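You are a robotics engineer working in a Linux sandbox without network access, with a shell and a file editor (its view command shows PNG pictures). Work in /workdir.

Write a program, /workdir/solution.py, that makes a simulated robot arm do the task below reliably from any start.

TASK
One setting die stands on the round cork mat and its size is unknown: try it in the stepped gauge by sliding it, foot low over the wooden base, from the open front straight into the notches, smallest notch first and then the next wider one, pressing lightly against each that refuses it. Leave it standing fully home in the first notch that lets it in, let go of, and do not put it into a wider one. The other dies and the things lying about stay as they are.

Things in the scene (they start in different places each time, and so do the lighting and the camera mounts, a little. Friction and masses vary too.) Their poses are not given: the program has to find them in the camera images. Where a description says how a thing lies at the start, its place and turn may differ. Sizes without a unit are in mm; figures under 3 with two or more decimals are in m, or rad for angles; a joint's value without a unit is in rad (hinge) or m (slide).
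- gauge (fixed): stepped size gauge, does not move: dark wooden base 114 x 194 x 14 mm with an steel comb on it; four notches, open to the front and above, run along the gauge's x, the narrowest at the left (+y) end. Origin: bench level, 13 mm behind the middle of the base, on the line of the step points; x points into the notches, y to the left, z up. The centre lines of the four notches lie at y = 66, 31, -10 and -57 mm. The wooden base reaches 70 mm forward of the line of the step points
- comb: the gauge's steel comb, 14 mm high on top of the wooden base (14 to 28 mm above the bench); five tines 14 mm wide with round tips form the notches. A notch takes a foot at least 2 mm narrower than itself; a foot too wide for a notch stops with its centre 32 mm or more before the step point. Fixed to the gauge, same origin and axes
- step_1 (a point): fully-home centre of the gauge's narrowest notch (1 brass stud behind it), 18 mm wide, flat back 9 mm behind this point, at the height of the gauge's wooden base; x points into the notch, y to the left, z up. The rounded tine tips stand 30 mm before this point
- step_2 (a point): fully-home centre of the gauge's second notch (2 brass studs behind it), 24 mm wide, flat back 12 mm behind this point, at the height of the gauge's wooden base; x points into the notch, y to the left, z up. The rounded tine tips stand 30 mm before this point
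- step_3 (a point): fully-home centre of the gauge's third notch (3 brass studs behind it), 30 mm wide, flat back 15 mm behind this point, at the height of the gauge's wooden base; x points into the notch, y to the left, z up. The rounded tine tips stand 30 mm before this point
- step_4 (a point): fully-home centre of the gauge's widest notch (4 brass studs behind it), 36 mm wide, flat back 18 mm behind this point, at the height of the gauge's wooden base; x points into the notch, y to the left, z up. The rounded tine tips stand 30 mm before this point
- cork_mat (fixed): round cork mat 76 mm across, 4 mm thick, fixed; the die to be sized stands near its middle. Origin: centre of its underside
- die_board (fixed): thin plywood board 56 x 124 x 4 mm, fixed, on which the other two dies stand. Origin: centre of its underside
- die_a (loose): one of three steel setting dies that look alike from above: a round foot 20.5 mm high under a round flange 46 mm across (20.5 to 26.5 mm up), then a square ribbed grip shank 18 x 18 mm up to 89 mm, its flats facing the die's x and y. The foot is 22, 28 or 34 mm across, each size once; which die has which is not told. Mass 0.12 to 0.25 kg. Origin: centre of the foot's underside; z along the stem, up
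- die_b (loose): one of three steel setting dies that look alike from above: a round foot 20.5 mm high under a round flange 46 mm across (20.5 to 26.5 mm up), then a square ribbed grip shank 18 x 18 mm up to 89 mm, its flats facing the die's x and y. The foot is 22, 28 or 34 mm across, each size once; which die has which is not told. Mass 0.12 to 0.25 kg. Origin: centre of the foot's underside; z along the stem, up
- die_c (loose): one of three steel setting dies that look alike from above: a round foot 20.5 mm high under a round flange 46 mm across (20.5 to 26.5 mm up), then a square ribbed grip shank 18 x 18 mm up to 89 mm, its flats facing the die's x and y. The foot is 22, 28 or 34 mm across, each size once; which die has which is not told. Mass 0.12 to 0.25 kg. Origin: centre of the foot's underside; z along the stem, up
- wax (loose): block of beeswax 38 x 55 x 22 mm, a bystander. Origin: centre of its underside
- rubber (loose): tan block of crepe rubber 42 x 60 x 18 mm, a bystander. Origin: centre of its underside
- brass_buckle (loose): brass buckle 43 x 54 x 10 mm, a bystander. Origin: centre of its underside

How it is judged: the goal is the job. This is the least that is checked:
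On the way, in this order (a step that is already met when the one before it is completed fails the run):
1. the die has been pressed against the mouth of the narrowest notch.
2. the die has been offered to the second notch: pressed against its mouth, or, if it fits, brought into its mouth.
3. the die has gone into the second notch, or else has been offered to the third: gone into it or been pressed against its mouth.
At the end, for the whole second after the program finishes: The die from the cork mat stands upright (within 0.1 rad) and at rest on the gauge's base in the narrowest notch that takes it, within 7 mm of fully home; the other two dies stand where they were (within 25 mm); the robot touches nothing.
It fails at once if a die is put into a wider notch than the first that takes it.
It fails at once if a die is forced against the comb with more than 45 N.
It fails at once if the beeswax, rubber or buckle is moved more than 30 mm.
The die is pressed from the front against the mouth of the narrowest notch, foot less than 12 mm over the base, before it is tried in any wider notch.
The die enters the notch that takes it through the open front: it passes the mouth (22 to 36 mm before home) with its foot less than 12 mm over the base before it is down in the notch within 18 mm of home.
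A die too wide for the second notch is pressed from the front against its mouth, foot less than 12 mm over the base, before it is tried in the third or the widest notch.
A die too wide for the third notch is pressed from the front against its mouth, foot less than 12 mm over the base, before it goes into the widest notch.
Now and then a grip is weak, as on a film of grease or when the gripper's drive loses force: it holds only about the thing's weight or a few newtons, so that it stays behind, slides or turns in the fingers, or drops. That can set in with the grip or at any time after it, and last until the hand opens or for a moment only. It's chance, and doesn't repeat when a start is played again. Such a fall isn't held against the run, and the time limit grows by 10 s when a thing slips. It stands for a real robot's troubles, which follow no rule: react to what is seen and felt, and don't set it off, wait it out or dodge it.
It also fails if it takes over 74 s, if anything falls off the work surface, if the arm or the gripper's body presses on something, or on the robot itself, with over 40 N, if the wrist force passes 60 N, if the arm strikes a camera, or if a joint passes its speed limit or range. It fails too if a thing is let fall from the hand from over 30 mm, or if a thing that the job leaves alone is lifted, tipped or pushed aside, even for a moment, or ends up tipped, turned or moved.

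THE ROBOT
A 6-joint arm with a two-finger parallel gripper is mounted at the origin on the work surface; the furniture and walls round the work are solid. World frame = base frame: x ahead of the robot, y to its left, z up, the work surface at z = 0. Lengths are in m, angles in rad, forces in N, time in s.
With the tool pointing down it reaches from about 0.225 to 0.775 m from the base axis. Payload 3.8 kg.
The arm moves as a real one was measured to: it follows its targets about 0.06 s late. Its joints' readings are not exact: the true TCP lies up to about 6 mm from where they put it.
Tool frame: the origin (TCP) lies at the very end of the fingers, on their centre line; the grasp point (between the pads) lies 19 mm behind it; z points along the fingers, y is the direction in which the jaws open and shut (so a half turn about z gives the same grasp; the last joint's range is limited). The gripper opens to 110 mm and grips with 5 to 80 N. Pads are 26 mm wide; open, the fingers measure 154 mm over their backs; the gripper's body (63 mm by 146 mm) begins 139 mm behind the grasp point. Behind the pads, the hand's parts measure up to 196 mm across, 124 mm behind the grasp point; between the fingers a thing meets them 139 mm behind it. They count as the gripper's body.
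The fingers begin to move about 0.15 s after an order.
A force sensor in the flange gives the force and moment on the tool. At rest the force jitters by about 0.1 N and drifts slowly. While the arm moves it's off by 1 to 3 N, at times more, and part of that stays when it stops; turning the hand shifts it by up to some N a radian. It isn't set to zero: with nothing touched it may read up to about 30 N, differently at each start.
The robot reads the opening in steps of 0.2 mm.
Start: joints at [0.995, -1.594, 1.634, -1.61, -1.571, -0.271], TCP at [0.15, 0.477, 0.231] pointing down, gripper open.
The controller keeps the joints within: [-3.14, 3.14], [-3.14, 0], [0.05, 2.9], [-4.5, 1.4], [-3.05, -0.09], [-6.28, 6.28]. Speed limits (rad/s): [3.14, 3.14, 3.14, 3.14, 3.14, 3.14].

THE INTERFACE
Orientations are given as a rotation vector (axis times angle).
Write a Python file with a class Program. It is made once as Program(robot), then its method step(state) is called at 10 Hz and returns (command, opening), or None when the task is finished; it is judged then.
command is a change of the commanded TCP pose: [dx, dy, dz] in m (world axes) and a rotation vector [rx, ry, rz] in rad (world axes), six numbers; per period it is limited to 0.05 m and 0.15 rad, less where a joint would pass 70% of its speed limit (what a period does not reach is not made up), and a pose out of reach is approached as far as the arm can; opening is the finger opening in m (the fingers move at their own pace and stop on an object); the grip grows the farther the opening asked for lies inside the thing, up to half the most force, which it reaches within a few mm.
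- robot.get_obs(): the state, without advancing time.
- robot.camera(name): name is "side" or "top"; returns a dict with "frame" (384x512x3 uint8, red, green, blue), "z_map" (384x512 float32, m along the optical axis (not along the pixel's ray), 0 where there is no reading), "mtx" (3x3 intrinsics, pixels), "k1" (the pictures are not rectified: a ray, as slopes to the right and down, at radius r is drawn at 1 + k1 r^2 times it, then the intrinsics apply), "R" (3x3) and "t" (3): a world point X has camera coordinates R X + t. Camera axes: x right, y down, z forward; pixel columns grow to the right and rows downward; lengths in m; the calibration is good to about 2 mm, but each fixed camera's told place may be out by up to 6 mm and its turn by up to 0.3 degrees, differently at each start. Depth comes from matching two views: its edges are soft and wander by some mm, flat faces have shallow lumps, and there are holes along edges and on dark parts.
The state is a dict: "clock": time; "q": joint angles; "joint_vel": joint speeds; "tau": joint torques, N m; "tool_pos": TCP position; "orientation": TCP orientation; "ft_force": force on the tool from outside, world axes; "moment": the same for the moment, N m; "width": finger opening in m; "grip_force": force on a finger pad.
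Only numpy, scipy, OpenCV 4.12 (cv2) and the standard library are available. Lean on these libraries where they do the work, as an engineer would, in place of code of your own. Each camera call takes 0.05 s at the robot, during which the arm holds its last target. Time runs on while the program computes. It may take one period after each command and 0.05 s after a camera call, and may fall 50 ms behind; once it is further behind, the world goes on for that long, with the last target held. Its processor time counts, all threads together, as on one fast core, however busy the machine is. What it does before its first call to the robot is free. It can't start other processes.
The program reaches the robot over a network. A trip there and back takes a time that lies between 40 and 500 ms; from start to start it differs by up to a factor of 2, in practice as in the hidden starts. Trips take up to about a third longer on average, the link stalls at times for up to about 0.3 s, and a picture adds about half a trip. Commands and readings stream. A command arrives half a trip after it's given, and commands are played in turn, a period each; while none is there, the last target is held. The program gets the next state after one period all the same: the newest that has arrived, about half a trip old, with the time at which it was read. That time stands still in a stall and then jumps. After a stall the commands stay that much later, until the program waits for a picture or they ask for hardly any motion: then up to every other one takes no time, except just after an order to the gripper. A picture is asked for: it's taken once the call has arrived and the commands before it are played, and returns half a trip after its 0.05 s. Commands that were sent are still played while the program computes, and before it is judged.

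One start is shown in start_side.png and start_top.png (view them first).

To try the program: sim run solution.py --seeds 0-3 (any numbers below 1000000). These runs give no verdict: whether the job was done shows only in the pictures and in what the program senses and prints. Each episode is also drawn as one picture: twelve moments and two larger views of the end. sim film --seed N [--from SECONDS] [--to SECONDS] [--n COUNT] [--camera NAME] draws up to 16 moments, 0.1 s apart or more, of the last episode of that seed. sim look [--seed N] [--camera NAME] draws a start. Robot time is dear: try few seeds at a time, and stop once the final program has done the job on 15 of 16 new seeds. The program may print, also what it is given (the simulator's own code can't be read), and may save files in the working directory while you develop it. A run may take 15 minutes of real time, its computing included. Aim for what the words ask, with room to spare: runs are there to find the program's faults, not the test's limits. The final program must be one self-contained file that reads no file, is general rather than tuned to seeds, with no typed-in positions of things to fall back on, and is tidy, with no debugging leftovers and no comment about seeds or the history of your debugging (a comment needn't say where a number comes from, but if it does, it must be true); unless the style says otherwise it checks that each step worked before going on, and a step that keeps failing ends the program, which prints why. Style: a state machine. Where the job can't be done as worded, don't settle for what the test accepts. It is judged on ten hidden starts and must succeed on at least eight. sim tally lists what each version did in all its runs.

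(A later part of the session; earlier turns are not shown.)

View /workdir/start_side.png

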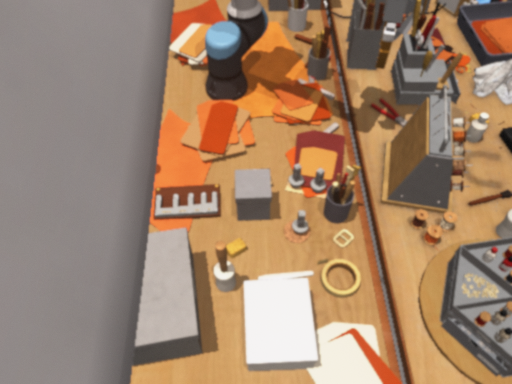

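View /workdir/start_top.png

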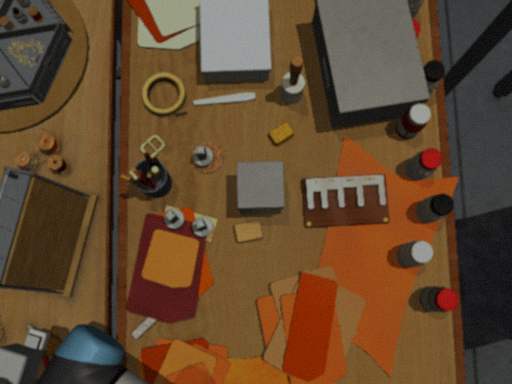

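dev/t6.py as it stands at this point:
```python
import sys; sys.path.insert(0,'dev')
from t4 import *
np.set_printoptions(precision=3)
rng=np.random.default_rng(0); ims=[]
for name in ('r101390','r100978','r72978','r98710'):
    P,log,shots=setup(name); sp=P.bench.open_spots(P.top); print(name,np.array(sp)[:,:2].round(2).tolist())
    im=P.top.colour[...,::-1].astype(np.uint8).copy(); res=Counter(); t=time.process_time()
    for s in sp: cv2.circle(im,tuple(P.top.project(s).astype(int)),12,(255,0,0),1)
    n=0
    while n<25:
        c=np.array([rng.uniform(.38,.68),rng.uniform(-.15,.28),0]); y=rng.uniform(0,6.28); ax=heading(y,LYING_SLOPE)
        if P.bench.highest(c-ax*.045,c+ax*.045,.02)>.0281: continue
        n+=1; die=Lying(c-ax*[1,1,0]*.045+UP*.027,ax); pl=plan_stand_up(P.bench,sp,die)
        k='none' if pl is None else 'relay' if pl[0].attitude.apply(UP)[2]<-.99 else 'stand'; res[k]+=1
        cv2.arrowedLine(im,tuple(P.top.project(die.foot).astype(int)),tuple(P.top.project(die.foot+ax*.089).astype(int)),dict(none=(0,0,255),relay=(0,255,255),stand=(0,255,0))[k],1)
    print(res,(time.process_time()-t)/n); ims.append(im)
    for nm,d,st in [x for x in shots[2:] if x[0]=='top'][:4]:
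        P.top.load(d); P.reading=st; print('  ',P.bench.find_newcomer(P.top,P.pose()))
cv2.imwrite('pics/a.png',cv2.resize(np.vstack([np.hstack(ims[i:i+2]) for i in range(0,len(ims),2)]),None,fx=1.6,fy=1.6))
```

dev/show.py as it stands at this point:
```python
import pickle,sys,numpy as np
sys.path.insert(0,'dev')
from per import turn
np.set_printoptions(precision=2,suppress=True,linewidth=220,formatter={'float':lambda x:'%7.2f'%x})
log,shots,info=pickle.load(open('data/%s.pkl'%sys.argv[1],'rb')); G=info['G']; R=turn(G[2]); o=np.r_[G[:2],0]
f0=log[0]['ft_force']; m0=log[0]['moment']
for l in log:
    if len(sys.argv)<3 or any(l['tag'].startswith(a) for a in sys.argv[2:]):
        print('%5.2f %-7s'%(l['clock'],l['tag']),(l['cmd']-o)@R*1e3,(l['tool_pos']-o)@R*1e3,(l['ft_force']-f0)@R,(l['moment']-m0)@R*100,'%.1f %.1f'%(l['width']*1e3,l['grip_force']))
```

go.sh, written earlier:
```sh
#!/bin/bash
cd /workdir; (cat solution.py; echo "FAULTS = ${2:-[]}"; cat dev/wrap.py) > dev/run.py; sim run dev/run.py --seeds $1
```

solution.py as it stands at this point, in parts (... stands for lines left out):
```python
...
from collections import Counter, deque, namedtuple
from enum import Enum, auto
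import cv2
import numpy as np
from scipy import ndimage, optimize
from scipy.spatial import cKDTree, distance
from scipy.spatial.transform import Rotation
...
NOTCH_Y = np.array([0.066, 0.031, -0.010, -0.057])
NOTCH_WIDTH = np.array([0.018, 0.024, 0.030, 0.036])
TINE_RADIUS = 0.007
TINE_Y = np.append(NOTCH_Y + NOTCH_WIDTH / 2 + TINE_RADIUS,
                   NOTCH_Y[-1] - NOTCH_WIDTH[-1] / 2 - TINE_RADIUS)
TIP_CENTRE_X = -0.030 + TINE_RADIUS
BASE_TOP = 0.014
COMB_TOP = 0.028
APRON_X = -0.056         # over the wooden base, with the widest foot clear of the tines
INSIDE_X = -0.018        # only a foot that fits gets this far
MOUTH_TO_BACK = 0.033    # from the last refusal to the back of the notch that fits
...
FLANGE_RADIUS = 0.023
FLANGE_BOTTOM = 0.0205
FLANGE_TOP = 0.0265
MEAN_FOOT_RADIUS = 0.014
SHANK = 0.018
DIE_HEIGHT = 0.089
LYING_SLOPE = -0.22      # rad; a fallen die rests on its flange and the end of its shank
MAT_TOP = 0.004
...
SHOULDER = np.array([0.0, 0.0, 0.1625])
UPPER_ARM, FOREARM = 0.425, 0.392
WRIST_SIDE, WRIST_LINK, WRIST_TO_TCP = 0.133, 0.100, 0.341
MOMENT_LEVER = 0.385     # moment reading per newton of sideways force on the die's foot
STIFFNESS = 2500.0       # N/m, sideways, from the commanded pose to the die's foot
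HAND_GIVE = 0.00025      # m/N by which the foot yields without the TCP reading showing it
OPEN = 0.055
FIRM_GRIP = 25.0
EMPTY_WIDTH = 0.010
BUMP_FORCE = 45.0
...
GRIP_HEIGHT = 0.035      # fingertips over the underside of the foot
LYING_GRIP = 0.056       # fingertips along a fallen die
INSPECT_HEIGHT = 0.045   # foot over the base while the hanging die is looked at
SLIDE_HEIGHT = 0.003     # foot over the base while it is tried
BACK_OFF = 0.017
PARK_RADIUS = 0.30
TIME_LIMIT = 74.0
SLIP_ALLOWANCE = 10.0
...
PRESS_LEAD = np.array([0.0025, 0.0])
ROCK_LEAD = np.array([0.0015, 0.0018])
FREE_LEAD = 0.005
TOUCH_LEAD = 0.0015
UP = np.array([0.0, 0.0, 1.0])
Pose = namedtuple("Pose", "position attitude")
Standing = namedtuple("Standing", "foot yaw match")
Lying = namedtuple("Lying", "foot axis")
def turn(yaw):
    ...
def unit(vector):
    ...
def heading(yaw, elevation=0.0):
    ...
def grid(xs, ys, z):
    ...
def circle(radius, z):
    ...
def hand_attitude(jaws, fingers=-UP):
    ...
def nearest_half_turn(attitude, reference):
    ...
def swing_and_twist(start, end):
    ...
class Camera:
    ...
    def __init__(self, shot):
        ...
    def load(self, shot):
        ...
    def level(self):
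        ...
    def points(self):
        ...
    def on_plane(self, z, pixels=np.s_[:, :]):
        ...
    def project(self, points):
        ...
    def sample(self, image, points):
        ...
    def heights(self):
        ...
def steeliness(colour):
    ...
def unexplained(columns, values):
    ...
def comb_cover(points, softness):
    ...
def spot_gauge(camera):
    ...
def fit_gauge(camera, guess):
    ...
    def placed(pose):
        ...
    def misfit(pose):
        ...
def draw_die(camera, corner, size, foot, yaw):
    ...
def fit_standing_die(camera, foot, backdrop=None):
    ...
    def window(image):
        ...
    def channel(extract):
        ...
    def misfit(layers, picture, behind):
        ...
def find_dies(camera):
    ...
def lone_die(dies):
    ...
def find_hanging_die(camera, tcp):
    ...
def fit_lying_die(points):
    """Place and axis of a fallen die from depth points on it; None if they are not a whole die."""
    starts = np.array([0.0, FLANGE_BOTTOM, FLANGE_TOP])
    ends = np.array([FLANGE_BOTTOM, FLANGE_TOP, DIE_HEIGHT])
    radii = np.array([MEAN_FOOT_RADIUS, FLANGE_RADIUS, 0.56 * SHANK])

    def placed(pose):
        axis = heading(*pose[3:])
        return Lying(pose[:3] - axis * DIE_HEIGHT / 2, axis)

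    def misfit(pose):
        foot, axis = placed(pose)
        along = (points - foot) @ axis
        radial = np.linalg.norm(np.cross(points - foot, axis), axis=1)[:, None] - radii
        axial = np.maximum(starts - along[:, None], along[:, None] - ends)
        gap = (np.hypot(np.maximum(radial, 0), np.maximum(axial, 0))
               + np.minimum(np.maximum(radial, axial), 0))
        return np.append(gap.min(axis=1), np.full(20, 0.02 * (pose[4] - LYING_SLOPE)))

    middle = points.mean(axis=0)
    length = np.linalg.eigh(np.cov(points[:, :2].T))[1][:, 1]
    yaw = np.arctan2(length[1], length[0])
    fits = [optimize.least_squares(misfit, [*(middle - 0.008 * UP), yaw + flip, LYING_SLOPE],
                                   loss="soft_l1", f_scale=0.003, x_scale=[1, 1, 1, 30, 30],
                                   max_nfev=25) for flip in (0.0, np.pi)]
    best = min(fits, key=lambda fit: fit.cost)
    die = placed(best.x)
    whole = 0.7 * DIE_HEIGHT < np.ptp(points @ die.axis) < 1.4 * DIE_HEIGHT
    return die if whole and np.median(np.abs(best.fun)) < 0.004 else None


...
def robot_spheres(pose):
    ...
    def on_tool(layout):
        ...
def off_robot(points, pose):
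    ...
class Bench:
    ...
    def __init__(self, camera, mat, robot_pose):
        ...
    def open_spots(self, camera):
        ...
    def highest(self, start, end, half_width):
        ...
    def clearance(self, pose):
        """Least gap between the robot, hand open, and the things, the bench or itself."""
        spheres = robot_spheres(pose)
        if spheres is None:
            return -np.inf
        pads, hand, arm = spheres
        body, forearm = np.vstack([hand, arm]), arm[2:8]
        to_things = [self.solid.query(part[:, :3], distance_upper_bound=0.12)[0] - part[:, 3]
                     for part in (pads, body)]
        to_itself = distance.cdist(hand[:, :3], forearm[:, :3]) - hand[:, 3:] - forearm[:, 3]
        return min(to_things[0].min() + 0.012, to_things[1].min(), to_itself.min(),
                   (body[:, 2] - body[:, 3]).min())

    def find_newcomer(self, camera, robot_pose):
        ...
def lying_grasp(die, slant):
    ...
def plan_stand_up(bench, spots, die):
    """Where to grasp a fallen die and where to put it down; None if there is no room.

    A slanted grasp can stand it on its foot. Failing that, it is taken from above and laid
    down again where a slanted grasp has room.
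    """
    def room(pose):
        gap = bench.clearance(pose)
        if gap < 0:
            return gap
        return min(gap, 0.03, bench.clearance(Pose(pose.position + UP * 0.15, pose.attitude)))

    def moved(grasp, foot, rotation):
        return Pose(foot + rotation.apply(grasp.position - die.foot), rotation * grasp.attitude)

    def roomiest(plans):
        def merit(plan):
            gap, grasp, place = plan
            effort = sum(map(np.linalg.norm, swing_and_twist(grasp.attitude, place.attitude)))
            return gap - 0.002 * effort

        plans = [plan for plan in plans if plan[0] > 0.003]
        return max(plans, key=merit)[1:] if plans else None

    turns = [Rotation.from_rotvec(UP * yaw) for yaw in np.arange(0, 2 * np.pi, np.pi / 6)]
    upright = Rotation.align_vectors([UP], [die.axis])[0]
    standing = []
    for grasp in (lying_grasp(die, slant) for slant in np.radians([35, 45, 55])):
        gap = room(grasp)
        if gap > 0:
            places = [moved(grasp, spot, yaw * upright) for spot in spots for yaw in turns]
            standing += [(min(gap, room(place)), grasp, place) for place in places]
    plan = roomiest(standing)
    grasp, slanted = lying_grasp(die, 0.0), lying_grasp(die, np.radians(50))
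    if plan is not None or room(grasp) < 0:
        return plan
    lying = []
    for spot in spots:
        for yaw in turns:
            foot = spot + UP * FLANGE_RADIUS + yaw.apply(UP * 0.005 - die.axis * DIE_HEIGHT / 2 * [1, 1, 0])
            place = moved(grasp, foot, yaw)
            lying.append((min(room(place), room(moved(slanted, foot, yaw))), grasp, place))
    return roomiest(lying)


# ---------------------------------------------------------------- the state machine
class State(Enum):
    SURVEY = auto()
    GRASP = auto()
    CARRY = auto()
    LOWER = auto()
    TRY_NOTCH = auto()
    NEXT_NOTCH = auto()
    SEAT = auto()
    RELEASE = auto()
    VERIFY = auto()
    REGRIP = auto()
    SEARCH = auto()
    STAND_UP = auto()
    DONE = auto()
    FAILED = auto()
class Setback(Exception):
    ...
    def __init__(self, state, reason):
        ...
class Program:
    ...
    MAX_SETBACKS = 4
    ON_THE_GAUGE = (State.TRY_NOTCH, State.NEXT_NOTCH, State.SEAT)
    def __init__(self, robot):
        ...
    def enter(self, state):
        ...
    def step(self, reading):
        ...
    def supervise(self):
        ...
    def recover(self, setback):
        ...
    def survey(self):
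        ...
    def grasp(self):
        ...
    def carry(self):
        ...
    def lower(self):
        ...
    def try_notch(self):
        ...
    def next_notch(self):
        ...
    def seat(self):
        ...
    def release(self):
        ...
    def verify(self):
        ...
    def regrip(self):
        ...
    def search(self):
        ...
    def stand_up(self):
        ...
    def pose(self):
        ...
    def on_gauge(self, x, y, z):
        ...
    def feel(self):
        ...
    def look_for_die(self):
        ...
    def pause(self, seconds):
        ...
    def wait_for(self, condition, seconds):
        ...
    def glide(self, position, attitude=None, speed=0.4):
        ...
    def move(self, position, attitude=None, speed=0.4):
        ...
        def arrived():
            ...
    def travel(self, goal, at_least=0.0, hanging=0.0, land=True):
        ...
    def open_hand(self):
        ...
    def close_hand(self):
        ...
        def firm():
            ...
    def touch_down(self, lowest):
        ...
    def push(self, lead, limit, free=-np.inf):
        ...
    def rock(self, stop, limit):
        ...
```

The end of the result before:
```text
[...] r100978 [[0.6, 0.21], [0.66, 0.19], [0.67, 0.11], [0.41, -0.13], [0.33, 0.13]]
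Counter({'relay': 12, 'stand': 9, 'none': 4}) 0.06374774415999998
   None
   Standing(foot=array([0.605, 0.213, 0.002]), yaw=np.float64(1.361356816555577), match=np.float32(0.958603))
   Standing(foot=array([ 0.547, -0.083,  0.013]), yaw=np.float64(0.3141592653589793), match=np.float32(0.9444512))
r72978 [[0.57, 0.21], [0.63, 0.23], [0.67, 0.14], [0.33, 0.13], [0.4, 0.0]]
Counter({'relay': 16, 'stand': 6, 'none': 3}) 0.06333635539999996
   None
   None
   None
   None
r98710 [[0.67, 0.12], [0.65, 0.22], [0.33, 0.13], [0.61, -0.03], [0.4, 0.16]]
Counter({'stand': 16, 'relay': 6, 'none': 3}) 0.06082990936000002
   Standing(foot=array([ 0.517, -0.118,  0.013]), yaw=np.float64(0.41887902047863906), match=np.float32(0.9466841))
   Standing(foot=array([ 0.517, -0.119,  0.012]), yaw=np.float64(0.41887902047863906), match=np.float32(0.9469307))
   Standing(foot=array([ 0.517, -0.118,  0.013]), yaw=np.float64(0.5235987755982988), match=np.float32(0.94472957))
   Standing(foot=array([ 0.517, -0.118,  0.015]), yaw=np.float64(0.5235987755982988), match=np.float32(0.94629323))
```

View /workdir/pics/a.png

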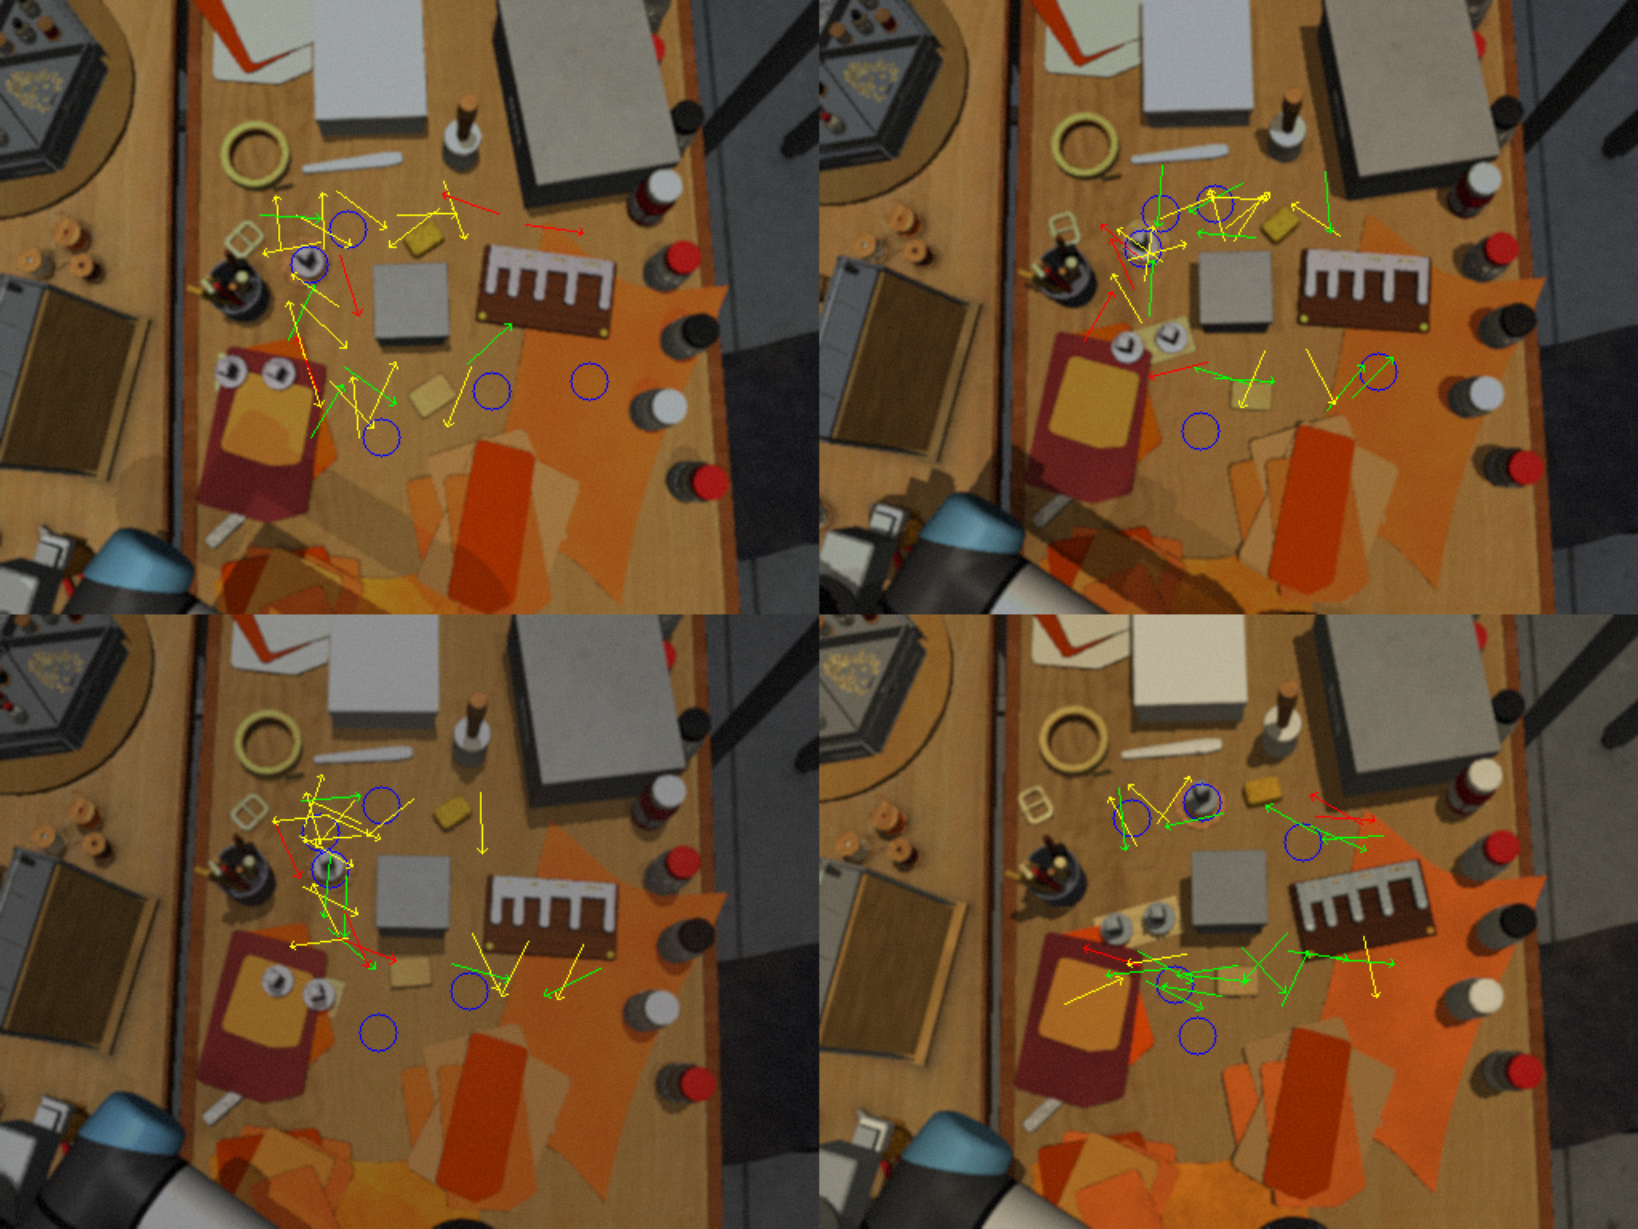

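```bash
cd /workdir; python3 - <<'E'
s=open('solution.py').read()
def rep(a,b):
    global s
    assert s.count(a)==1,a
    s=s.replace(a,b)
rep("""    whole = 0.7 * DIE_HEIGHT < np.ptp(points @ die.axis) < 1.4 * DIE_HEIGHT
    return die if whole and np.median(np.abs(best.fun)) < 0.004 else None
""","""    on_die = np.abs(best.fun[:len(points)]) < 0.004
    if on_die.mean() < 0.5 or np.ptp(points[on_die] @ die.axis) < 0.7 * DIE_HEIGHT:
        return None
    return die
""")
rep("""    lying = []
    for spot in spots:
        for yaw in turns:
            foot = spot + UP * FLANGE_RADIUS + yaw.apply(UP * 0.005 - die.axis * DIE_HEIGHT / 2 * [1, 1, 0])
            place = moved(grasp, foot, yaw)
            lying.append((min(room(place), room(moved(slanted, foot, yaw))), grasp, place))
""","""    lying = []
    for spot in spots:
        for yaw in turns:
            flange, axis = spot + UP * FLANGE_RADIUS, yaw.apply(die.axis)
            foot = flange - axis * FLANGE_BOTTOM
            place = moved(grasp, foot, yaw)
            beside = bench.solid.query(np.linspace(foot, foot + axis * DIE_HEIGHT, 5))[0].min()
            gap = min(beside - FLANGE_RADIUS, room(place), room(moved(slanted, foot, yaw)))
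            lying.append((gap, grasp, place))
""")
rep("to_things[0].min() + 0.012,","to_things[0].min() + 0.005,")
open('solution.py','w').write(s)
E
OMP_NUM_THREADS=1 python3 dev/t6.py; dev/go.sh 4,8 "[('CARRY',0,1.0,0.6,0.022)]";  dev/go.sh 10,11 "[('CARRY',0,1.7,0.6,0.022)]"
```

```text
r101390 [[0.6, 0.22], [0.35, 0.13], [0.65, 0.17], [0.42, -0.17], [0.41, -0.03]]
Counter({'relay': 11, 'none': 10, 'stand': 4}) 0.07733786256000001
   Lying(foot=array([0.649, 0.155, 0.024]), axis=array([ 0.204,  0.964, -0.172]))
   Lying(foot=array([0.648, 0.156, 0.023]), axis=array([ 0.221,  0.96 , -0.171]))
   Lying(foot=array([0.65 , 0.155, 0.023]), axis=array([ 0.197,  0.968, -0.154]))
   Lying(foot=array([0.649, 0.156, 0.023]), axis=array([ 0.202,  0.966, -0.161]))
r100978 [[0.6, 0.21], [0.66, 0.19], [0.67, 0.11], [0.41, -0.13], [0.33, 0.13]]
Counter({'none': 10, 'relay': 9, 'stand': 6}) 0.053559812360000014
   Lying(foot=array([0.548, 0.098, 0.146]), axis=array([ 0.029, -0.965, -0.262]))
   Standing(foot=array([0.605, 0.213, 0.002]), yaw=np.float64(1.361356816555577), match=np.float32(0.958603))
   Standing(foot=array([ 0.547, -0.083,  0.013]), yaw=np.float64(0.3141592653589793), match=np.float32(0.9444512))
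r72978 [[0.57, 0.21], [0.63, 0.23], [0.67, 0.14], [0.33, 0.13], [0.4, 0.0]]
Counter({'relay': 14, 'none': 6, 'stand': 5}) 0.06529964747999997
   None
   None
   None
   None
r98710 [[0.67, 0.12], [0.65, 0.22], [0.33, 0.13], [0.61, -0.03], [0.4, 0.16]]
Counter({'stand': 11, 'none': 7, 'relay': 7}) 0.05565503044000003
   Standing(foot=array([ 0.517, -0.118,  0.013]), yaw=np.float64(0.41887902047863906), match=np.float32(0.9466841))
   Standing(foot=array([ 0.517, -0.119,  0.012]), yaw=np.float64(0.41887902047863906), match=np.float32(0.9469307))
   Standing(foot=array([ 0.517, -0.118,  0.013]), yaw=np.float64(0.5235987755982988), match=np.float32(0.94472957))
   Standing(foot=array([ 0.517, -0.118,  0.015]), yaw=np.float64(0.5235987755982988), match=np.float32(0.94629323))
seed 4: ran (50.19 s, 0.67 s of it while the program computed)
  peaks (forces smoothed over 0.04 s; joint_speed as a share of its limit): {'wrist_N': 17.97, 'joint_speed': 0.68}
  printed:
    7.3 s, CARRY: the die is gone from the hand
    Notch 1 refuses the die.
    Notch 2 takes the die.
    The die stands in notch 2, 1.5 mm from home.
    r101390 SURVEY@0.0 GRASP@0.1 [[0.598, 0.223, 0.004], 0.942, 0.978] CARRY@5.1 FAULT@6.1 SEARCH@7.3 STAND_UP@10.2 [[0.4, -0.1, 0.026], [-0.165, 0.966, -0.201]] SEARCH@21.0 GRASP@24.0 [[0.343, 0.121, -0.003], 0.209, 0.9810000061988831] CARRY@27.0 LOWER@30.0 TRY_NOTCH@32.8 [off -2.0,-1.6 z 48.5] NEXT_NOTCH@38.0 (-35.5,-3.2) TRY_NOTCH@39.6 SEAT@42.9 RELEASE@44.9 VERIFY@46.4 DONE@48.8
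    weak [ 7.2 26.6] max side force 9.4
seed 8: ran (67.54 s, 0.52 s of it while the program computed)
  peaks (forces smoothed over 0.04 s; joint_speed as a share of its limit): {'wrist_N': 17.24, 'joint_speed': 0.69}
  printed:
    8.1 s, CARRY: the die is gone from the hand
    Notch 1 refuses the die.
    Notch 2 refuses the die.
    Notch 3 takes the die.
    The die stands in notch 3, 0.5 mm from home.
    r97773 SURVEY@0.0 GRASP@0.0 [[0.661, 0.224, 0.004], 0.524, 0.958] CARRY@6.0 FAULT@7.0 SEARCH@8.1 STAND_UP@10.6 [[0.612, 0.088, 0.027], [0.767, 0.607, -0.207]] SEARCH@22.5 STAND_UP@25.2 [[0.327, 0.106, 0.026], [0.345, 0.916, -0.204]] SEARCH@36.8 GRASP@39.8 [[0.33, 0.124, -0.002], 1.047, 0.9710000157356262] CARRY@43.0 LOWER@45.5 TRY_NOTCH@48.5 [off 0.9,-2.0 z 49.8] NEXT_NOTCH@52.1 (-38.3,-0.8) TRY_NOTCH@53.7 NEXT_NOTCH@56.0 (-33.8,-0.5) TRY_NOTCH@57.6 SEAT@60.6 RELEASE@62.5 VERIFY@64.0 DONE@66.1
    weak [] max side force 6.5
seed 4 drawn, picture: /workdir/pics/film_24_4.png
seed 8 drawn, picture: /workdir/pics/film_24_8.png
2 run
seed 10: ran (54.53 s, 0.67 s of it while the program computed)
  peaks (forces smoothed over 0.04 s; joint_speed as a share of its limit): {'wrist_N': 6.97, 'joint_speed': 0.3}
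  printed:
    5.9 s, GRASP: poor grip, gripping again
    7.6 s, GRASP: poor grip, gripping again
    9.4 s, GRASP: poor grip, gripping again
    9.9 s, GRASP: the hand has no firm hold of the die
    31.1 s, LOWER: the die has slipped in the fingers
    Notch 1 refuses the die.
    Notch 2 refuses the die.
    Notch 3 takes the die.
    The die stands in notch 3, 2.1 mm from home.
    r88012 SURVEY@0.0 GRASP@0.0 [[0.665, 0.117, 0.004], 0.942, 0.945] SEARCH@9.9 GRASP@13.3 [[0.665, 0.119, 0.004], 0.838, 0.9629999995231628] CARRY@17.0 FAULT@18.8 LOWER@19.7 REGRIP@31.1 TRY_NOTCH@33.6 [off 0.0,0.0 z 52.0] NEXT_NOTCH@39.2 (-36.0,-5.5) TRY_NOTCH@40.8 NEXT_NOTCH@42.9 (-31.5,-5.4) TRY_NOTCH@44.6 SEAT@47.4 RELEASE@49.3 VERIFY@50.7 DONE@53.1
    weak [ 8.8  8.9  9.   9.1  9.2  9.3 19.1 20.  20.1 20.2 20.3 20.4 20.5 20.6
     20.7 20.8 20.9 21.  21.1 21.2 21.3 21.4 21.5 21.6 21.7 21.8 21.9 22.
     22.1 22.2 22.3 22.4 22.5 22.6 22.7 22.8 22.9 23.  23.1 23.2 23.3 23.4
     23.5 23.6 23.7 23.8 23.9 24.  24.1 24.2 24.3 24.4 24.5 24.6 24.7 24.8
     24.9 25.  25.1 25.2 25.3 25.4 25.5 25.6 25.7 25.8 25.9 26.  26.1 26.2
     26.3 26.4 26.5 26.6 26.7 26.8 26.9 27.  27.1 27.2 27.3 27.4 27.5 27.6
     27.7 27.8 27.9 28.  28.1 28.2 28.3 28.4 28.5 28.6 28.7 28.8 28.9 29.
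     29.1 29.2 29.3 29.4 29.5 29.6 29.7 29.8 29.9 30.  30.1 30.2 30.3 30.4
     30.5 30.6 30.7 30.8 30.9 31.  31.1] max side force 6.8
seed 11: ran (32.72 s, 0.68 s of it while the program computed)
  peaks (forces smoothed over 0.04 s; joint_speed as a share of its limit): {'wrist_N': 12.54, 'joint_speed': 0.61}
  printed:
    8.2 s, LOWER: the die has slipped in the fingers
    13.7 s, TRY_NOTCH: the grip went weak
    Notch 1 refuses the die.
    Notch 2 takes the die.
    The die stands in notch 2, 1.6 mm from home.
    r91463 SURVEY@0.0 GRASP@0.1 [[0.547, 0.209, 0.004], 0.524, 0.88] CARRY@4.8 FAULT@6.6 LOWER@7.6 REGRIP@8.2 TRY_NOTCH@11.2 [off 0.0,0.0 z 52.0] REGRIP@13.7 TRY_NOTCH@17.5 [off 0.0,0.0 z 52.0] NEXT_NOTCH@21.8 (-34.0,-2.2) TRY_NOTCH@23.4 SEAT@26.1 RELEASE@27.8 VERIFY@29.3 DONE@31.3
    weak [ 6.8  7.6 13.7 13.8 13.9 14.  14.1 14.2 14.3 14.4 14.5 14.6] max side force 7.5
seed 10 drawn, picture: /workdir/pics/film_26_10.png
seed 11 drawn, picture: /workdir/pics/film_26_11.png
2 run
```

```bash
cd /workdir; python3 dev/show.py r88012 GRASP | awk '$1>4.6 && $1<10' | cut -c1-15,42-150; python3 dev/show.py r88012 CARRY LOWER REGRIP| awk '($1>18.7 && $1<21.2)||$1>30' | cut -c1-15,42-150; python3 dev/show.py r91463 TRY REGRIP | awk '($1>12.8 && $1<17.6)' | cut -c1-150
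python3 - <<'E'
import pickle,numpy as np
for n in ('r101390','r97773','r91463','r98710','r109281'):
    log=pickle.load(open('data/%s.pkl'%n,'rb'))[0]
    print(n,[(round(l['clock'],1),l['tag'],int(np.abs(l['joint_vel']).argmax()),round(float(np.abs(l['joint_vel']).max()),2)) for l in log if np.abs(l['joint_vel']).max()>1.65][::2], 'q6',np.round([f(l['q'][5] for l in log) for f in (min,max)],2),'q5',np.round([f(l['q'][4] for l in log) for f in (min,max)],2),'q4',np.round([f(l['q'][3] for l in log) for f in (min,max)],2),'q3',np.round([f(l['q'][2] for l in log) for f in (min,max)],2))
E
```

```text
 4.68 GRASP   [  68.97  252.40   38.67] [  -0.71    0.22   -0.29] [   5.82   -9.19   13.21] 54.9 0.0
 4.78 GRASP   [  69.11  252.42   38.96] [  -1.07    0.35   -0.77] [   3.18  -10.16   14.98] 54.9 0.0
 4.88 GRASP   [  69.11  252.41   38.99] [  -0.78    0.43   -0.48] [   4.32  -10.68   15.08] 54.9 0.0
 4.99 GRASP   [  69.11  252.41   39.00] [  -0.94    0.50   -0.52] [   4.67   -8.82   14.47] 53.4 0.0
 5.09 GRASP   [  69.16  252.39   39.03] [   1.83   -0.88    0.79] [ -33.43  -83.63   14.91] 22.8 1.0
 5.18 GRASP   [  69.12  252.43   39.00] [  -0.81    0.47   -0.29] [  12.38  -13.73   14.76] 19.4 40.0
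 5.28 GRASP   [  69.12  252.43   39.00] [  -0.71    0.55   -0.27] [  11.88  -13.77   14.44] 19.4 40.0
 5.39 GRASP   [  69.11  252.45   39.00] [  -0.65    0.80   -0.43] [  12.98  -13.50   14.92] 19.4 40.0
 5.49 GRASP   [  69.13  252.44   39.01] [  -0.79    0.58   -0.32] [  12.85  -12.00   13.81] 19.4 40.0
 5.54 GRASP   [  69.12  252.43   38.98] [  -0.60    0.43   -0.32] [  11.81  -13.23   13.74] 19.4 40.0
 5.69 GRASP   [  69.13  252.44   38.99] [  -0.83    0.77   -0.31] [  12.27  -13.00   14.90] 19.4 40.0
 5.78 GRASP   [  69.12  252.44   39.01] [  -0.48    0.64   -0.06] [  13.04  -14.21   15.50] 19.4 40.0
 5.89 GRASP   [  69.11  252.43   38.99] [  -0.44    0.48   -0.30] [  13.16  -13.76   15.34] 19.4 40.0
 5.99 GRASP   [  69.13  252.44   39.00] [  -0.54    0.42   -0.21] [  13.10  -13.09   14.60] 19.4 40.0
 6.08 GRASP   [  69.11  252.44   39.00] [  -0.68    0.65   -0.36] [  12.54  -13.64   14.09] 19.4 40.0
 6.18 GRASP   [  69.11  252.43   39.00] [  -0.83    0.43   -0.09] [  11.69  -13.81   15.26] 19.4 40.0
 6.28 GRASP   [  69.11  252.42   39.00] [  -0.66    0.67   -0.44] [   5.05   -8.94   14.35] 41.9 0.0
 6.38 GRASP   [  69.11  252.41   39.00] [  -0.86    0.44   -0.28] [   4.94   -8.80   14.28] 53.4 0.0
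 6.49 GRASP   [  69.12  252.41   39.01] [  -0.93    0.61   -0.28] [   4.55   -9.20   14.89] 54.9 0.0
 6.59 GRASP   [  69.12  252.41   39.00] [  -0.98    0.65   -0.14] [   5.29   -9.22   15.56] 54.9 0.0
 6.69 GRASP   [  69.11  252.42   39.01] [  -0.95    0.63   -0.17] [   4.70   -8.64   14.74] 54.9 0.0
 6.79 GRASP   [  69.12  252.42   39.02] [  -0.82    0.68   -0.30] [   5.86   -8.62   14.73] 29.2 0.0
 6.88 GRASP   [  69.12  252.41   39.01] [  -0.94    0.72   -0.21] [   5.73   -7.00   15.07] 19.4 40.0
 6.94 GRASP   [  69.12  252.42   39.01] [  -0.77    0.67   -0.11] [   5.11   -7.18   14.21] 19.4 40.0
 7.09 GRASP   [  69.11  252.41   39.01] [  -0.93    0.69   -0.06] [   5.83   -6.44   15.53] 19.4 40.0
 7.19 GRASP   [  69.12  252.41   39.02] [  -0.91    0.63   -0.18] [   4.87   -6.18   15.35] 19.4 40.0
 7.28 GRASP   [  69.12  252.41   39.01] [  -0.97    0.49   -0.11] [   6.53   -6.99   15.28] 19.4 40.0
 7.38 GRASP   [  69.12  252.41   39.02] [  -0.78    0.73    0.07] [   5.57   -6.57   14.88] 19.4 40.0
 7.48 GRASP   [  69.12  252.41   39.01] [  -1.05    0.80   -0.04] [   6.29   -6.12   15.63] 19.4 40.0
 7.58 GRASP   [  69.11  252.42   39.00] [  -1.01    0.66   -0.05] [   5.62   -6.25   14.71] 19.4 40.0
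 7.68 GRASP   [  69.11  252.42   39.00] [  -0.80    0.62   -0.11] [   5.82   -6.43   14.65] 19.4 40.0
 7.79 GRASP   [  69.12  252.42   39.01] [  -0.97    0.69   -0.22] [   6.81   -7.08   15.62] 19.4 40.0
 7.89 GRASP   [  69.10  252.42   39.01] [  -0.78    0.66   -0.18] [   6.06   -6.34   14.42] 19.4 40.0
 7.98 GRASP   [  69.13  252.40   39.01] [  -1.01    0.50   -0.10] [   4.22   -9.30   14.90] 31.1 0.0
 8.09 GRASP   [  69.12  252.42   39.01] [  -0.91    0.74   -0.05] [   4.87   -9.53   15.00] 52.2 0.0
 8.19 GRASP   [  69.12  252.41   39.02] [  -0.99    0.54   -0.21] [   5.66   -9.35   14.94] 54.6 0.0
 8.28 GRASP   [  69.12  252.40   39.00] [  -1.01    0.57    0.07] [   5.56   -8.15   14.81] 54.9 0.0
 8.38 GRASP   [  69.11  252.41   39.00] [  -0.85    0.85   -0.11] [   4.68   -8.29   14.47] 54.9 0.0
 8.48 GRASP   [  69.11  252.42   39.01] [  -0.77    0.54    0.05] [   4.55   -7.80   15.68] 43.4 0.0
 8.58 GRASP   [  69.11  252.43   39.01] [  -0.76    0.68    0.16] [   6.96   -5.50   14.75] 19.4 40.0
 8.69 GRASP   [  69.11  252.42   39.01] [  -0.74    0.76    0.36] [   6.73   -4.62   15.02] 19.4 40.0
 8.78 GRASP   [  69.12  252.42   39.02] [  -0.66    0.50   -0.14] [   7.56  -14.25   15.19] 17.1 11.0
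 8.88 GRASP   [  69.13  252.42   39.00] [  -0.91    0.57    0.07] [   7.85  -12.63   15.77] 17.4 8.8
 8.98 GRASP   [  69.13  252.43   39.01] [  -0.70    0.66   -0.14] [   8.37  -13.05   15.70] 17.4 8.7
 9.08 GRASP   [  69.13  252.42   39.02] [  -0.84    0.54    0.15] [   8.19  -13.22   15.19] 17.4 8.7
 9.18 GRASP   [  69.13  252.42   39.02] [  -0.58    0.20    0.04] [   7.95  -13.38   15.70] 17.4 8.7
 9.28 GRASP   [  69.13  252.42   39.02] [  -0.70    0.65   -0.02] [   8.35  -13.58   15.73] 17.4 8.7
 9.38 GRASP   [  69.13  252.42   39.01] [  -0.67    0.42   -0.10] [   7.50  -12.88   16.20] 17.4 8.7
 9.48 GRASP   [  69.12  252.42   39.01] [  -0.73    0.57   -0.31] [   8.12  -13.50   14.89] 17.4 8.7
 9.58 GRASP   [  69.13  252.42   39.01] [  -0.88    0.74   -0.27] [   7.88  -12.96   16.01] 17.4 8.7
 9.69 GRASP   [  69.13  252.43   39.00] [  -0.81    0.30   -0.16] [   8.09  -13.66   15.49] 17.4 8.7
 9.78 GRASP   [  69.13  252.41   39.01] [  -1.14    0.32    0.07] [   5.83   -8.51   15.17] 28.9 0.0
18.77 CARRY   [ -46.25   80.68  194.88] [  -0.01    0.89   -3.36] [ -20.51  -15.90   57.57] 15.9 30.8
18.87 CARRY   [ -53.08   70.42  194.88] [   0.69    1.25   -2.76] [ -36.52   -8.49   61.40] 15.9 30.8
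18.96 CARRY   [ -55.68   66.22  194.39] [   1.53    0.42    0.42] [ -26.36  -17.64   60.40] 15.9 30.8
19.07 CARRY   [ -55.57   65.79  184.65] [   1.45    2.64    1.56] [  -1.63  -41.39   63.30] 17.4 7.2
19.18 CARRY   [ -55.53   65.88  165.32] [  -0.47    2.18    1.70] [   0.33  -36.93   63.34] 21.3 0.0
19.27 CARRY   [ -55.77   65.95  143.07] [   2.37    2.59    1.76] [   0.77  -31.97   62.67] 21.8 0.0
19.38 CARRY   [ -56.10   66.02  117.51] [   2.03    1.43   -1.73] [   1.62  -29.00   59.95] 22.1 0.0
19.48 CARRY   [ -56.47   66.09  100.42] [   1.48    1.65    0.44] [   6.78  -16.75   60.26] 22.1 0.2
19.56 CARRY   [ -56.34   66.05   94.41] [   1.49    1.37   -1.89] [   1.65  -33.23   62.59] 22.1 0.0
19.68 LOWER   [ -56.09   66.00   93.82] [   0.81    1.60    0.10] [ -11.63  -21.60   62.45] 20.3 0.1
20.03 LOWER   [ -56.00   66.00   93.98] [   1.45    1.52   -0.33] [  -0.32  -37.77   62.32] 14.5 12.9
20.13 LOWER   [ -56.00   66.01   93.99] [   1.54    1.60   -0.54] [  -0.63  -38.11   62.65] 14.5 12.8
20.24 LOWER   [ -55.95   65.99   93.87] [   1.40    1.33    1.20] [  -1.29  -41.92   62.58] 14.5 12.8
20.33 LOWER   [ -55.86   65.96   93.45] [   1.56    1.75    1.48] [  -1.12  -43.43   64.03] 14.5 12.8
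20.44 LOWER   [ -55.85   65.97   92.85] [   1.13    1.64    1.73] [  -2.00  -44.62   64.30] 14.7 12.8
20.54 LOWER   [ -55.87   65.96   92.43] [   1.53    1.84    1.99] [  -0.51  -44.98   62.36] 14.9 12.8
20.63 LOWER   [ -55.86   65.97   92.05] [   1.45    1.43    1.88] [  -0.38  -44.21   63.10] 14.9 12.8
20.74 LOWER   [ -55.86   65.98   91.44] [   1.59    1.25    1.71] [  -1.55  -44.76   63.57] 15.2 12.8
20.83 LOWER   [ -55.87   65.96   91.04] [   1.52    1.29    1.21] [  -2.14  -42.62   62.42] 15.2 12.8
20.93 LOWER   [ -55.86   65.97   90.65] [   1.95    1.38    1.73] [  -1.22  -40.61   61.54] 15.2 12.8
21.04 LOWER   [ -55.87   65.97   90.04] [   2.02    1.09    1.59] [  -2.91  -39.82   61.45] 15.4 12.8
21.12 LOWER   [ -55.87   65.97   89.69] [   1.15    1.51    1.83] [  -2.70  -39.90   62.12] 15.4 12.8
30.03 LOWER   [ -55.89   65.97   48.40] [   1.34    1.31    2.32] [   0.57  -37.03   62.95] 17.1 12.8
30.13 LOWER   [ -55.87   65.99   47.97] [   1.69    1.73    1.50] [   0.13  -37.24   62.08] 17.1 12.8
30.23 LOWER   [ -55.88   65.97   47.52] [   2.04    1.00    1.28] [   1.90  -36.02   60.09] 17.1 12.8
30.34 LOWER   [ -55.88   65.97   46.99] [   2.20    1.38    1.24] [   0.42  -35.61   61.18] 17.1 12.8
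30.43 LOWER   [ -55.88   65.98   46.63] [   1.33    1.61    1.80] [   0.58  -35.76   61.98] 17.1 12.8
30.53 LOWER   [ -55.89   65.97   46.15] [   1.91    2.02    1.87] [   0.82  -36.18   61.26] 17.1 12.8
30.63 LOWER   [ -55.89   65.98   45.64] [   1.71    1.90    1.70] [   1.48  -38.30   63.98] 17.1 12.8
30.73 LOWER   [ -55.87   65.97   45.24] [   1.10    1.49    1.90] [   2.09  -37.99   62.89] 17.1 12.8
30.84 LOWER   [ -55.87   65.97   44.75] [   1.49    1.92    2.14] [   1.36  -37.38   62.54] 17.1 12.8
30.94 LOWER   [ -55.89   65.98   44.23] [   1.56    1.85    2.04] [   1.67  -38.66   62.90] 17.1 12.8
31.04 LOWER   [ -55.89   65.97   43.82] [   1.81    2.04    2.46] [   2.57  -38.06   63.84] 17.1 12.8
31.13 REGRIP  [ -55.89   65.97   43.39] [   1.35    2.52    2.13] [   1.25  -39.93   64.74] 17.1 12.8
31.24 REGRIP  [ -55.89   65.97   43.13] [   1.52    1.88    1.83] [   0.15  -39.08   62.80] 17.1 12.8
31.33 REGRIP  [ -55.96   65.98   43.11] [   1.89    2.17    1.92] [   2.44  -53.96   63.93] 17.1 12.8
31.44 REGRIP  [ -56.78   65.98   43.11] [   2.19    1.50    1.11] [  -0.66  -47.67   61.26] 17.1 12.8
31.54 REGRIP  [ -56.87   65.98   43.11] [   2.09    1.40    0.52] [  -0.34  -45.75   63.46] 17.6 5.0
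31.63 REGRIP  [ -56.98   66.01   43.03] [   1.11    1.89   -0.07] [  -1.12  -32.84   63.73] 42.4 0.0
31.74 REGRIP  [ -56.99   65.99   43.02] [   1.25    2.03    0.33] [  -1.82  -32.64   63.85] 53.7 0.0
31.83 REGRIP  [ -57.00   66.00   43.00] [   1.33    2.10    0.12] [  -1.57  -32.66   65.06] 54.9 0.0
31.89 REGRIP  [ -56.99   65.99   43.02] [   1.27    2.17   -0.00] [  -1.48  -32.49   63.94] 54.9 0.0
32.03 REGRIP  [ -56.97   65.99   45.66] [   2.33    2.03   -0.23] [  -3.10  -31.30   62.47] 54.9 0.0
32.13 REGRIP  [ -57.06   66.00   47.65] [   1.14    1.79   -0.78] [  -2.05  -30.09   63.95] 54.9 0.0
32.24 REGRIP  [ -56.88   65.98   49.12] [   1.78    1.33   -0.96] [  -2.78  -30.95   61.82] 54.9 0.0
32.33 REGRIP  [ -56.98   65.99   49.04] [   1.65    1.29   -0.51] [  -1.61  -30.94   61.90] 54.9 0.0
32.44 REGRIP  [ -57.00   66.00   49.01] [   1.24    1.04   -0.40] [  -1.57  -30.66   62.33] 54.9 0.0
32.54 REGRIP  [ -57.00   66.00   49.01] [   1.10    1.09   -0.38] [  -1.35  -32.01   62.51] 54.9 0.0
32.62 REGRIP  [ -56.99   66.00   49.00] [   1.21    1.14   -0.53] [  -1.05  -31.24   62.82] 45.8 0.0
32.68 REGRIP  [ -56.99   66.00   49.02] [   1.36    1.12   -0.59] [  -1.59  -31.60   62.09] 26.0 0.0
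32.84 REGRIP  [ -56.99   66.01   49.01] [   1.03    1.31   -0.59] [   0.64  -31.97   61.53] 15.7 40.0
32.94 REGRIP  [ -56.99   66.00   49.02] [   1.19    1.13   -0.41] [   1.30  -31.51   61.69] 15.7 40.0
33.04 REGRIP  [ -56.99   66.00   49.00] [   1.10    1.23   -0.42] [   1.28  -31.68   62.19] 15.7 40.0
33.14 REGRIP  [ -57.00   66.00   49.01] [   1.23    1.14   -0.44] [   0.19  -32.28   61.95] 15.7 40.0
33.24 REGRIP  [ -57.00   66.01   49.01] [   1.37    1.35   -0.36] [   0.55  -32.20   62.73] 15.7 40.0
33.34 REGRIP  [ -57.21   66.04   49.41] [   0.40    1.77   -2.70] [  -1.22  -29.98   63.53] 15.7 40.0
33.44 REGRIP  [ -57.04   66.02   51.76] [   1.48    1.58   -1.48] [  -2.15  -36.32   61.34] 15.7 40.0
33.54 REGRIP  [ -57.06   66.01   51.94] [   1.12    1.07   -2.34] [  -2.54  -29.99   61.83] 15.7 40.0
12.89 TRY_NOTCH [ -37.02   64.80   52.00] [ -38.85   65.56   51.75] [  -1.17   -0.79   -0.94] [-121.73  110.47   12.41] 15.7 40.0
12.98 TRY_NOTCH [ -36.59   64.47   52.00] [ -38.41   65.23   51.71] [  -1.44   -0.83   -1.68] [-123.05  113.62   13.95] 15.7 40.0
13.09 TRY_NOTCH [ -35.93   64.13   52.00] [ -37.85   64.79   51.72] [  -0.92    0.01   -0.88] [-106.45   97.11   13.70] 15.7 40.0
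13.18 TRY_NOTCH [ -35.36   63.82   52.00] [ -37.35   64.42   51.74] [  -0.53    0.18   -1.01] [ -97.80   86.85   13.09] 15.7 40.0
13.29 TRY_NOTCH [ -35.33   63.95   52.00] [ -36.92   64.20   51.70] [  -2.83    1.08    0.12] [ -43.88  148.37   14.25] 15.7 40.0
13.38 TRY_NOTCH [ -36.19   62.26   52.00] [ -36.52   64.06   51.62] [  -3.46    1.83   -0.18] [  -5.89  188.66   14.13] 15.7 40.0
13.48 TRY_NOTCH [ -36.08   62.27   52.00] [ -36.21   63.99   51.55] [  -4.03    2.54    0.22] [   7.90  219.31   14.02] 15.7 40.0
13.58 TRY_NOTCH [ -35.96   62.54   52.00] [ -36.39   63.73   51.53] [  -3.23    4.49   -0.75] [  88.16  173.68   15.34] 15.7 40.0
13.68 REGRIP  [ -37.39   62.54   52.00] [ -36.40   62.51   51.78] [   1.43    1.70   -1.23] [ -13.78    9.37   14.18] 17.1 13.1
13.78 REGRIP  [ -37.39   62.54   51.40] [ -36.13   62.42   51.94] [   1.35    2.43   -0.78] [  -3.49   19.01   14.45] 17.1 11.0
13.89 REGRIP  [ -37.39   62.54   50.80] [ -36.45   62.47   51.95] [   2.32    2.14   -0.67] [  -8.96    2.44   12.62] 17.1 11.0
13.98 REGRIP  [ -37.39   62.54   50.34] [ -37.33   62.51   51.84] [   1.86    1.91    1.00] [  -9.69   15.70   13.64] 17.1 11.0
14.08 REGRIP  [ -37.39   62.54   49.82] [ -37.34   62.51   51.32] [   1.72    2.10    1.36] [  -8.60   14.20   14.00] 17.1 11.0
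14.19 REGRIP  [ -37.39   62.54   49.22] [ -37.35   62.51   50.70] [   1.89    2.01    1.65] [  -9.13   13.31   14.29] 17.1 11.0
14.28 REGRIP  [ -37.39   62.54   48.76] [ -37.35   62.51   50.26] [   1.53    2.66    1.77] [  -8.79   13.28   13.98] 17.1 11.0
14.38 REGRIP  [ -37.39   62.54   48.23] [ -37.35   62.50   49.73] [   1.26    1.69    1.40] [  -7.84   13.33   13.82] 17.1 11.0
14.49 REGRIP  [ -37.39   62.54   48.00] [ -37.35   62.51   49.13] [   1.37    1.33    1.77] [  -8.50   14.58   13.15] 17.1 11.0
14.58 REGRIP  [ -37.39   62.54   48.00] [ -37.35   62.51   48.68] [   1.61    1.54    1.86] [  -8.32   13.63   13.14] 17.1 11.0
14.68 REGRIP  [ -37.39   62.54   48.00] [ -37.36   62.50   48.22] [   1.59    1.89    2.53] [  -8.95   13.91   13.65] 17.1 11.0
14.79 REGRIP  [ -37.39   62.54   48.00] [ -37.37   62.51   48.03] [   2.00    1.92    2.74] [  -8.80   13.59   13.95] 17.1 11.0
14.88 REGRIP  [ -37.39   62.54   48.00] [ -37.36   62.51   48.03] [   1.75    2.29    2.69] [  -7.56   14.66   13.74] 17.1 11.0
14.98 REGRIP  [ -37.39   62.54   48.00] [ -37.36   62.51   48.03] [   1.99    2.28    1.59] [  -5.39    5.87   13.44] 20.3 0.0
15.08 REGRIP  [ -37.39   62.54   48.00] [ -37.38   62.53   47.99] [   1.95    2.14    1.65] [  -5.82    5.46   14.37] 47.5 0.0
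15.19 REGRIP  [ -37.39   62.54   49.00] [ -37.39   62.53   47.99] [   1.85    2.07    1.29] [  -5.19    4.94   13.58] 54.1 0.0
15.29 REGRIP  [ -37.39   62.54   49.00] [ -37.38   62.53   48.00] [   2.14    1.93    1.38] [  -5.94    4.17   13.59] 54.9 0.0
15.38 REGRIP  [ -37.39   62.54   49.00] [ -37.47   62.54   48.20] [   1.66    2.22    0.97] [  -6.00    5.24   13.67] 54.9 0.0
15.49 REGRIP  [ -37.39   62.54   49.00] [ -37.33   62.51   49.01] [   1.72    2.13    0.89] [  -5.86    5.48   13.47] 54.9 0.0
15.59 REGRIP  [ -37.39   62.54   49.00] [ -37.38   62.52   49.00] [   1.92    1.88    0.57] [  -5.13    6.12   14.01] 50.2 0.0
15.68 REGRIP  [ -37.39   62.54   49.00] [ -37.38   62.52   49.00] [   2.12    2.35    0.55] [  -5.66    6.12   15.03] 19.4 0.0
15.78 REGRIP  [ -37.39   62.54   49.00] [ -37.38   62.52   48.99] [   1.89    1.90    0.50] [  -6.12    4.88   13.41] 15.7 40.0
15.89 REGRIP  [ -37.39   62.54   49.00] [ -37.38   62.52   48.99] [   2.01    1.91    0.90] [  -7.23    4.76   13.90] 15.7 40.0
15.98 REGRIP  [ -37.39   62.54   49.00] [ -37.38   62.53   49.00] [   1.85    2.40    0.91] [  -6.37    4.59   14.13] 15.7 40.0
16.08 REGRIP  [ -37.39   62.54   52.00] [ -37.37   62.53   49.00] [   1.84    2.06    0.97] [  -6.95    5.18   14.33] 15.7 40.0
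16.19 REGRIP  [ -37.39   62.54   52.00] [ -37.38   62.52   48.99] [   1.90    1.96    0.66] [  -5.94    5.25   14.24] 15.7 40.0
16.29 REGRIP  [ -37.39   62.54   52.00] [ -37.62   62.57   49.79] [   2.42    2.35   -1.18] [  -5.50    8.49   14.83] 15.7 40.0
16.38 REGRIP  [ -40.30   62.54   52.00] [ -37.38   62.53   51.85] [   2.47    2.01   -0.91] [  -6.73    4.00   13.12] 15.7 40.0
16.48 REGRIP  [ -46.69   62.54   52.00] [ -37.45   62.54   51.94] [   1.67    1.97   -1.58] [  -6.08    8.23   13.11] 15.7 40.0
16.59 REGRIP  [ -53.09   62.54   52.00] [ -38.40   62.53   51.90] [   2.44    1.90   -1.68] [  -6.58    0.61   14.57] 15.7 40.0
16.69 REGRIP  [ -56.00   62.54   52.00] [ -42.42   62.53   51.86] [   1.90    1.58   -0.56] [  -6.30   -2.43   13.60] 15.7 40.0
16.78 REGRIP  [ -56.00   62.54   52.00] [ -48.26   62.55   51.87] [   1.46    1.46   -1.67] [  -6.67    7.30   13.89] 15.7 40.0
16.88 REGRIP  [ -56.00   62.54   52.00] [ -53.83   62.58   51.86] [   2.04    3.07   -1.28] [  -5.62   17.76   14.11] 15.7 40.0
16.98 REGRIP  [ -56.00   64.27   52.00] [ -56.06   62.56   51.93] [   1.99    1.79   -1.65] [  -5.28   16.13   12.94] 15.7 40.0
17.07 REGRIP  [ -56.00   66.00   52.00] [ -56.11   62.55   51.93] [   2.37    1.83   -1.18] [  -6.25    6.81   13.27] 15.7 40.0
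17.19 REGRIP  [ -56.00   66.00   52.00] [ -56.09   63.12   51.91] [   2.49    1.08   -1.41] [  -9.46    6.84   13.66] 15.7 40.0
17.28 REGRIP  [ -56.00   66.00   52.00] [ -56.11   64.65   51.89] [   1.47    1.48   -1.09] [  -5.50    7.36   13.01] 15.7 40.0
17.38 REGRIP  [ -56.00   66.00   52.00] [ -56.11   65.97   51.88] [   1.72    1.78   -1.73] [   0.04    6.25   14.22] 15.7 40.0
17.48 TRY_NOTCH [ -54.00   66.00   52.00] [ -56.10   66.03   51.89] [   2.08    1.48   -1.56] [  -5.44    7.14   13.26] 15.7 40.0
17.58 TRY_NOTCH [ -52.00   66.00   52.00] [ -56.10   66.01   51.89] [   2.15    1.61   -1.84] [  -5.88    7.29   13.28] 15.7 40.0
r101390 [(10.8, 'STAND_UP', 5, 1.69), (11.0, 'STAND_UP', 5, 2.06), (11.2, 'STAND_UP', 5, 2.1), (11.4, 'STAND_UP', 5, 1.85)] q6 [-3.95 -0.27] q5 [-2.18 -0.98] q4 [-2.54 -0.93] q3 [1.25 2.42]
r97773 [(25.8, 'STAND_UP', 0, 1.77), (26.0, 'STAND_UP', 5, 2.15), (26.1, 'STAND_UP', 5, 2.13), (32.8, 'STAND_UP', 5, 1.97), (33.0, 'STAND_UP', 5, 1.93)] q6 [-2.78 -0.27] q5 [-1.98 -0.88] q4 [-2.19 -0.87] q3 [0.82 2.59]
r91463 [(6.2, 'CARRY', 5, 1.75), (6.3, 'CARRY', 5, 1.91)] q6 [-3.97 -0.27] q5 [-1.57 -1.57] q4 [-2.1  -1.53] q3 [1.41 2.15]
r98710 [(6.9, 'CARRY', 5, 1.71)] q6 [-4.29 -0.27] q5 [-1.57 -1.57] q4 [-2.1  -1.52] q3 [1.11 2.13]
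r109281 [] q6 [-0.85 -0.24] q5 [-1.57 -1.57] q4 [-2.1  -1.53] q3 [1.23 2.11]
```

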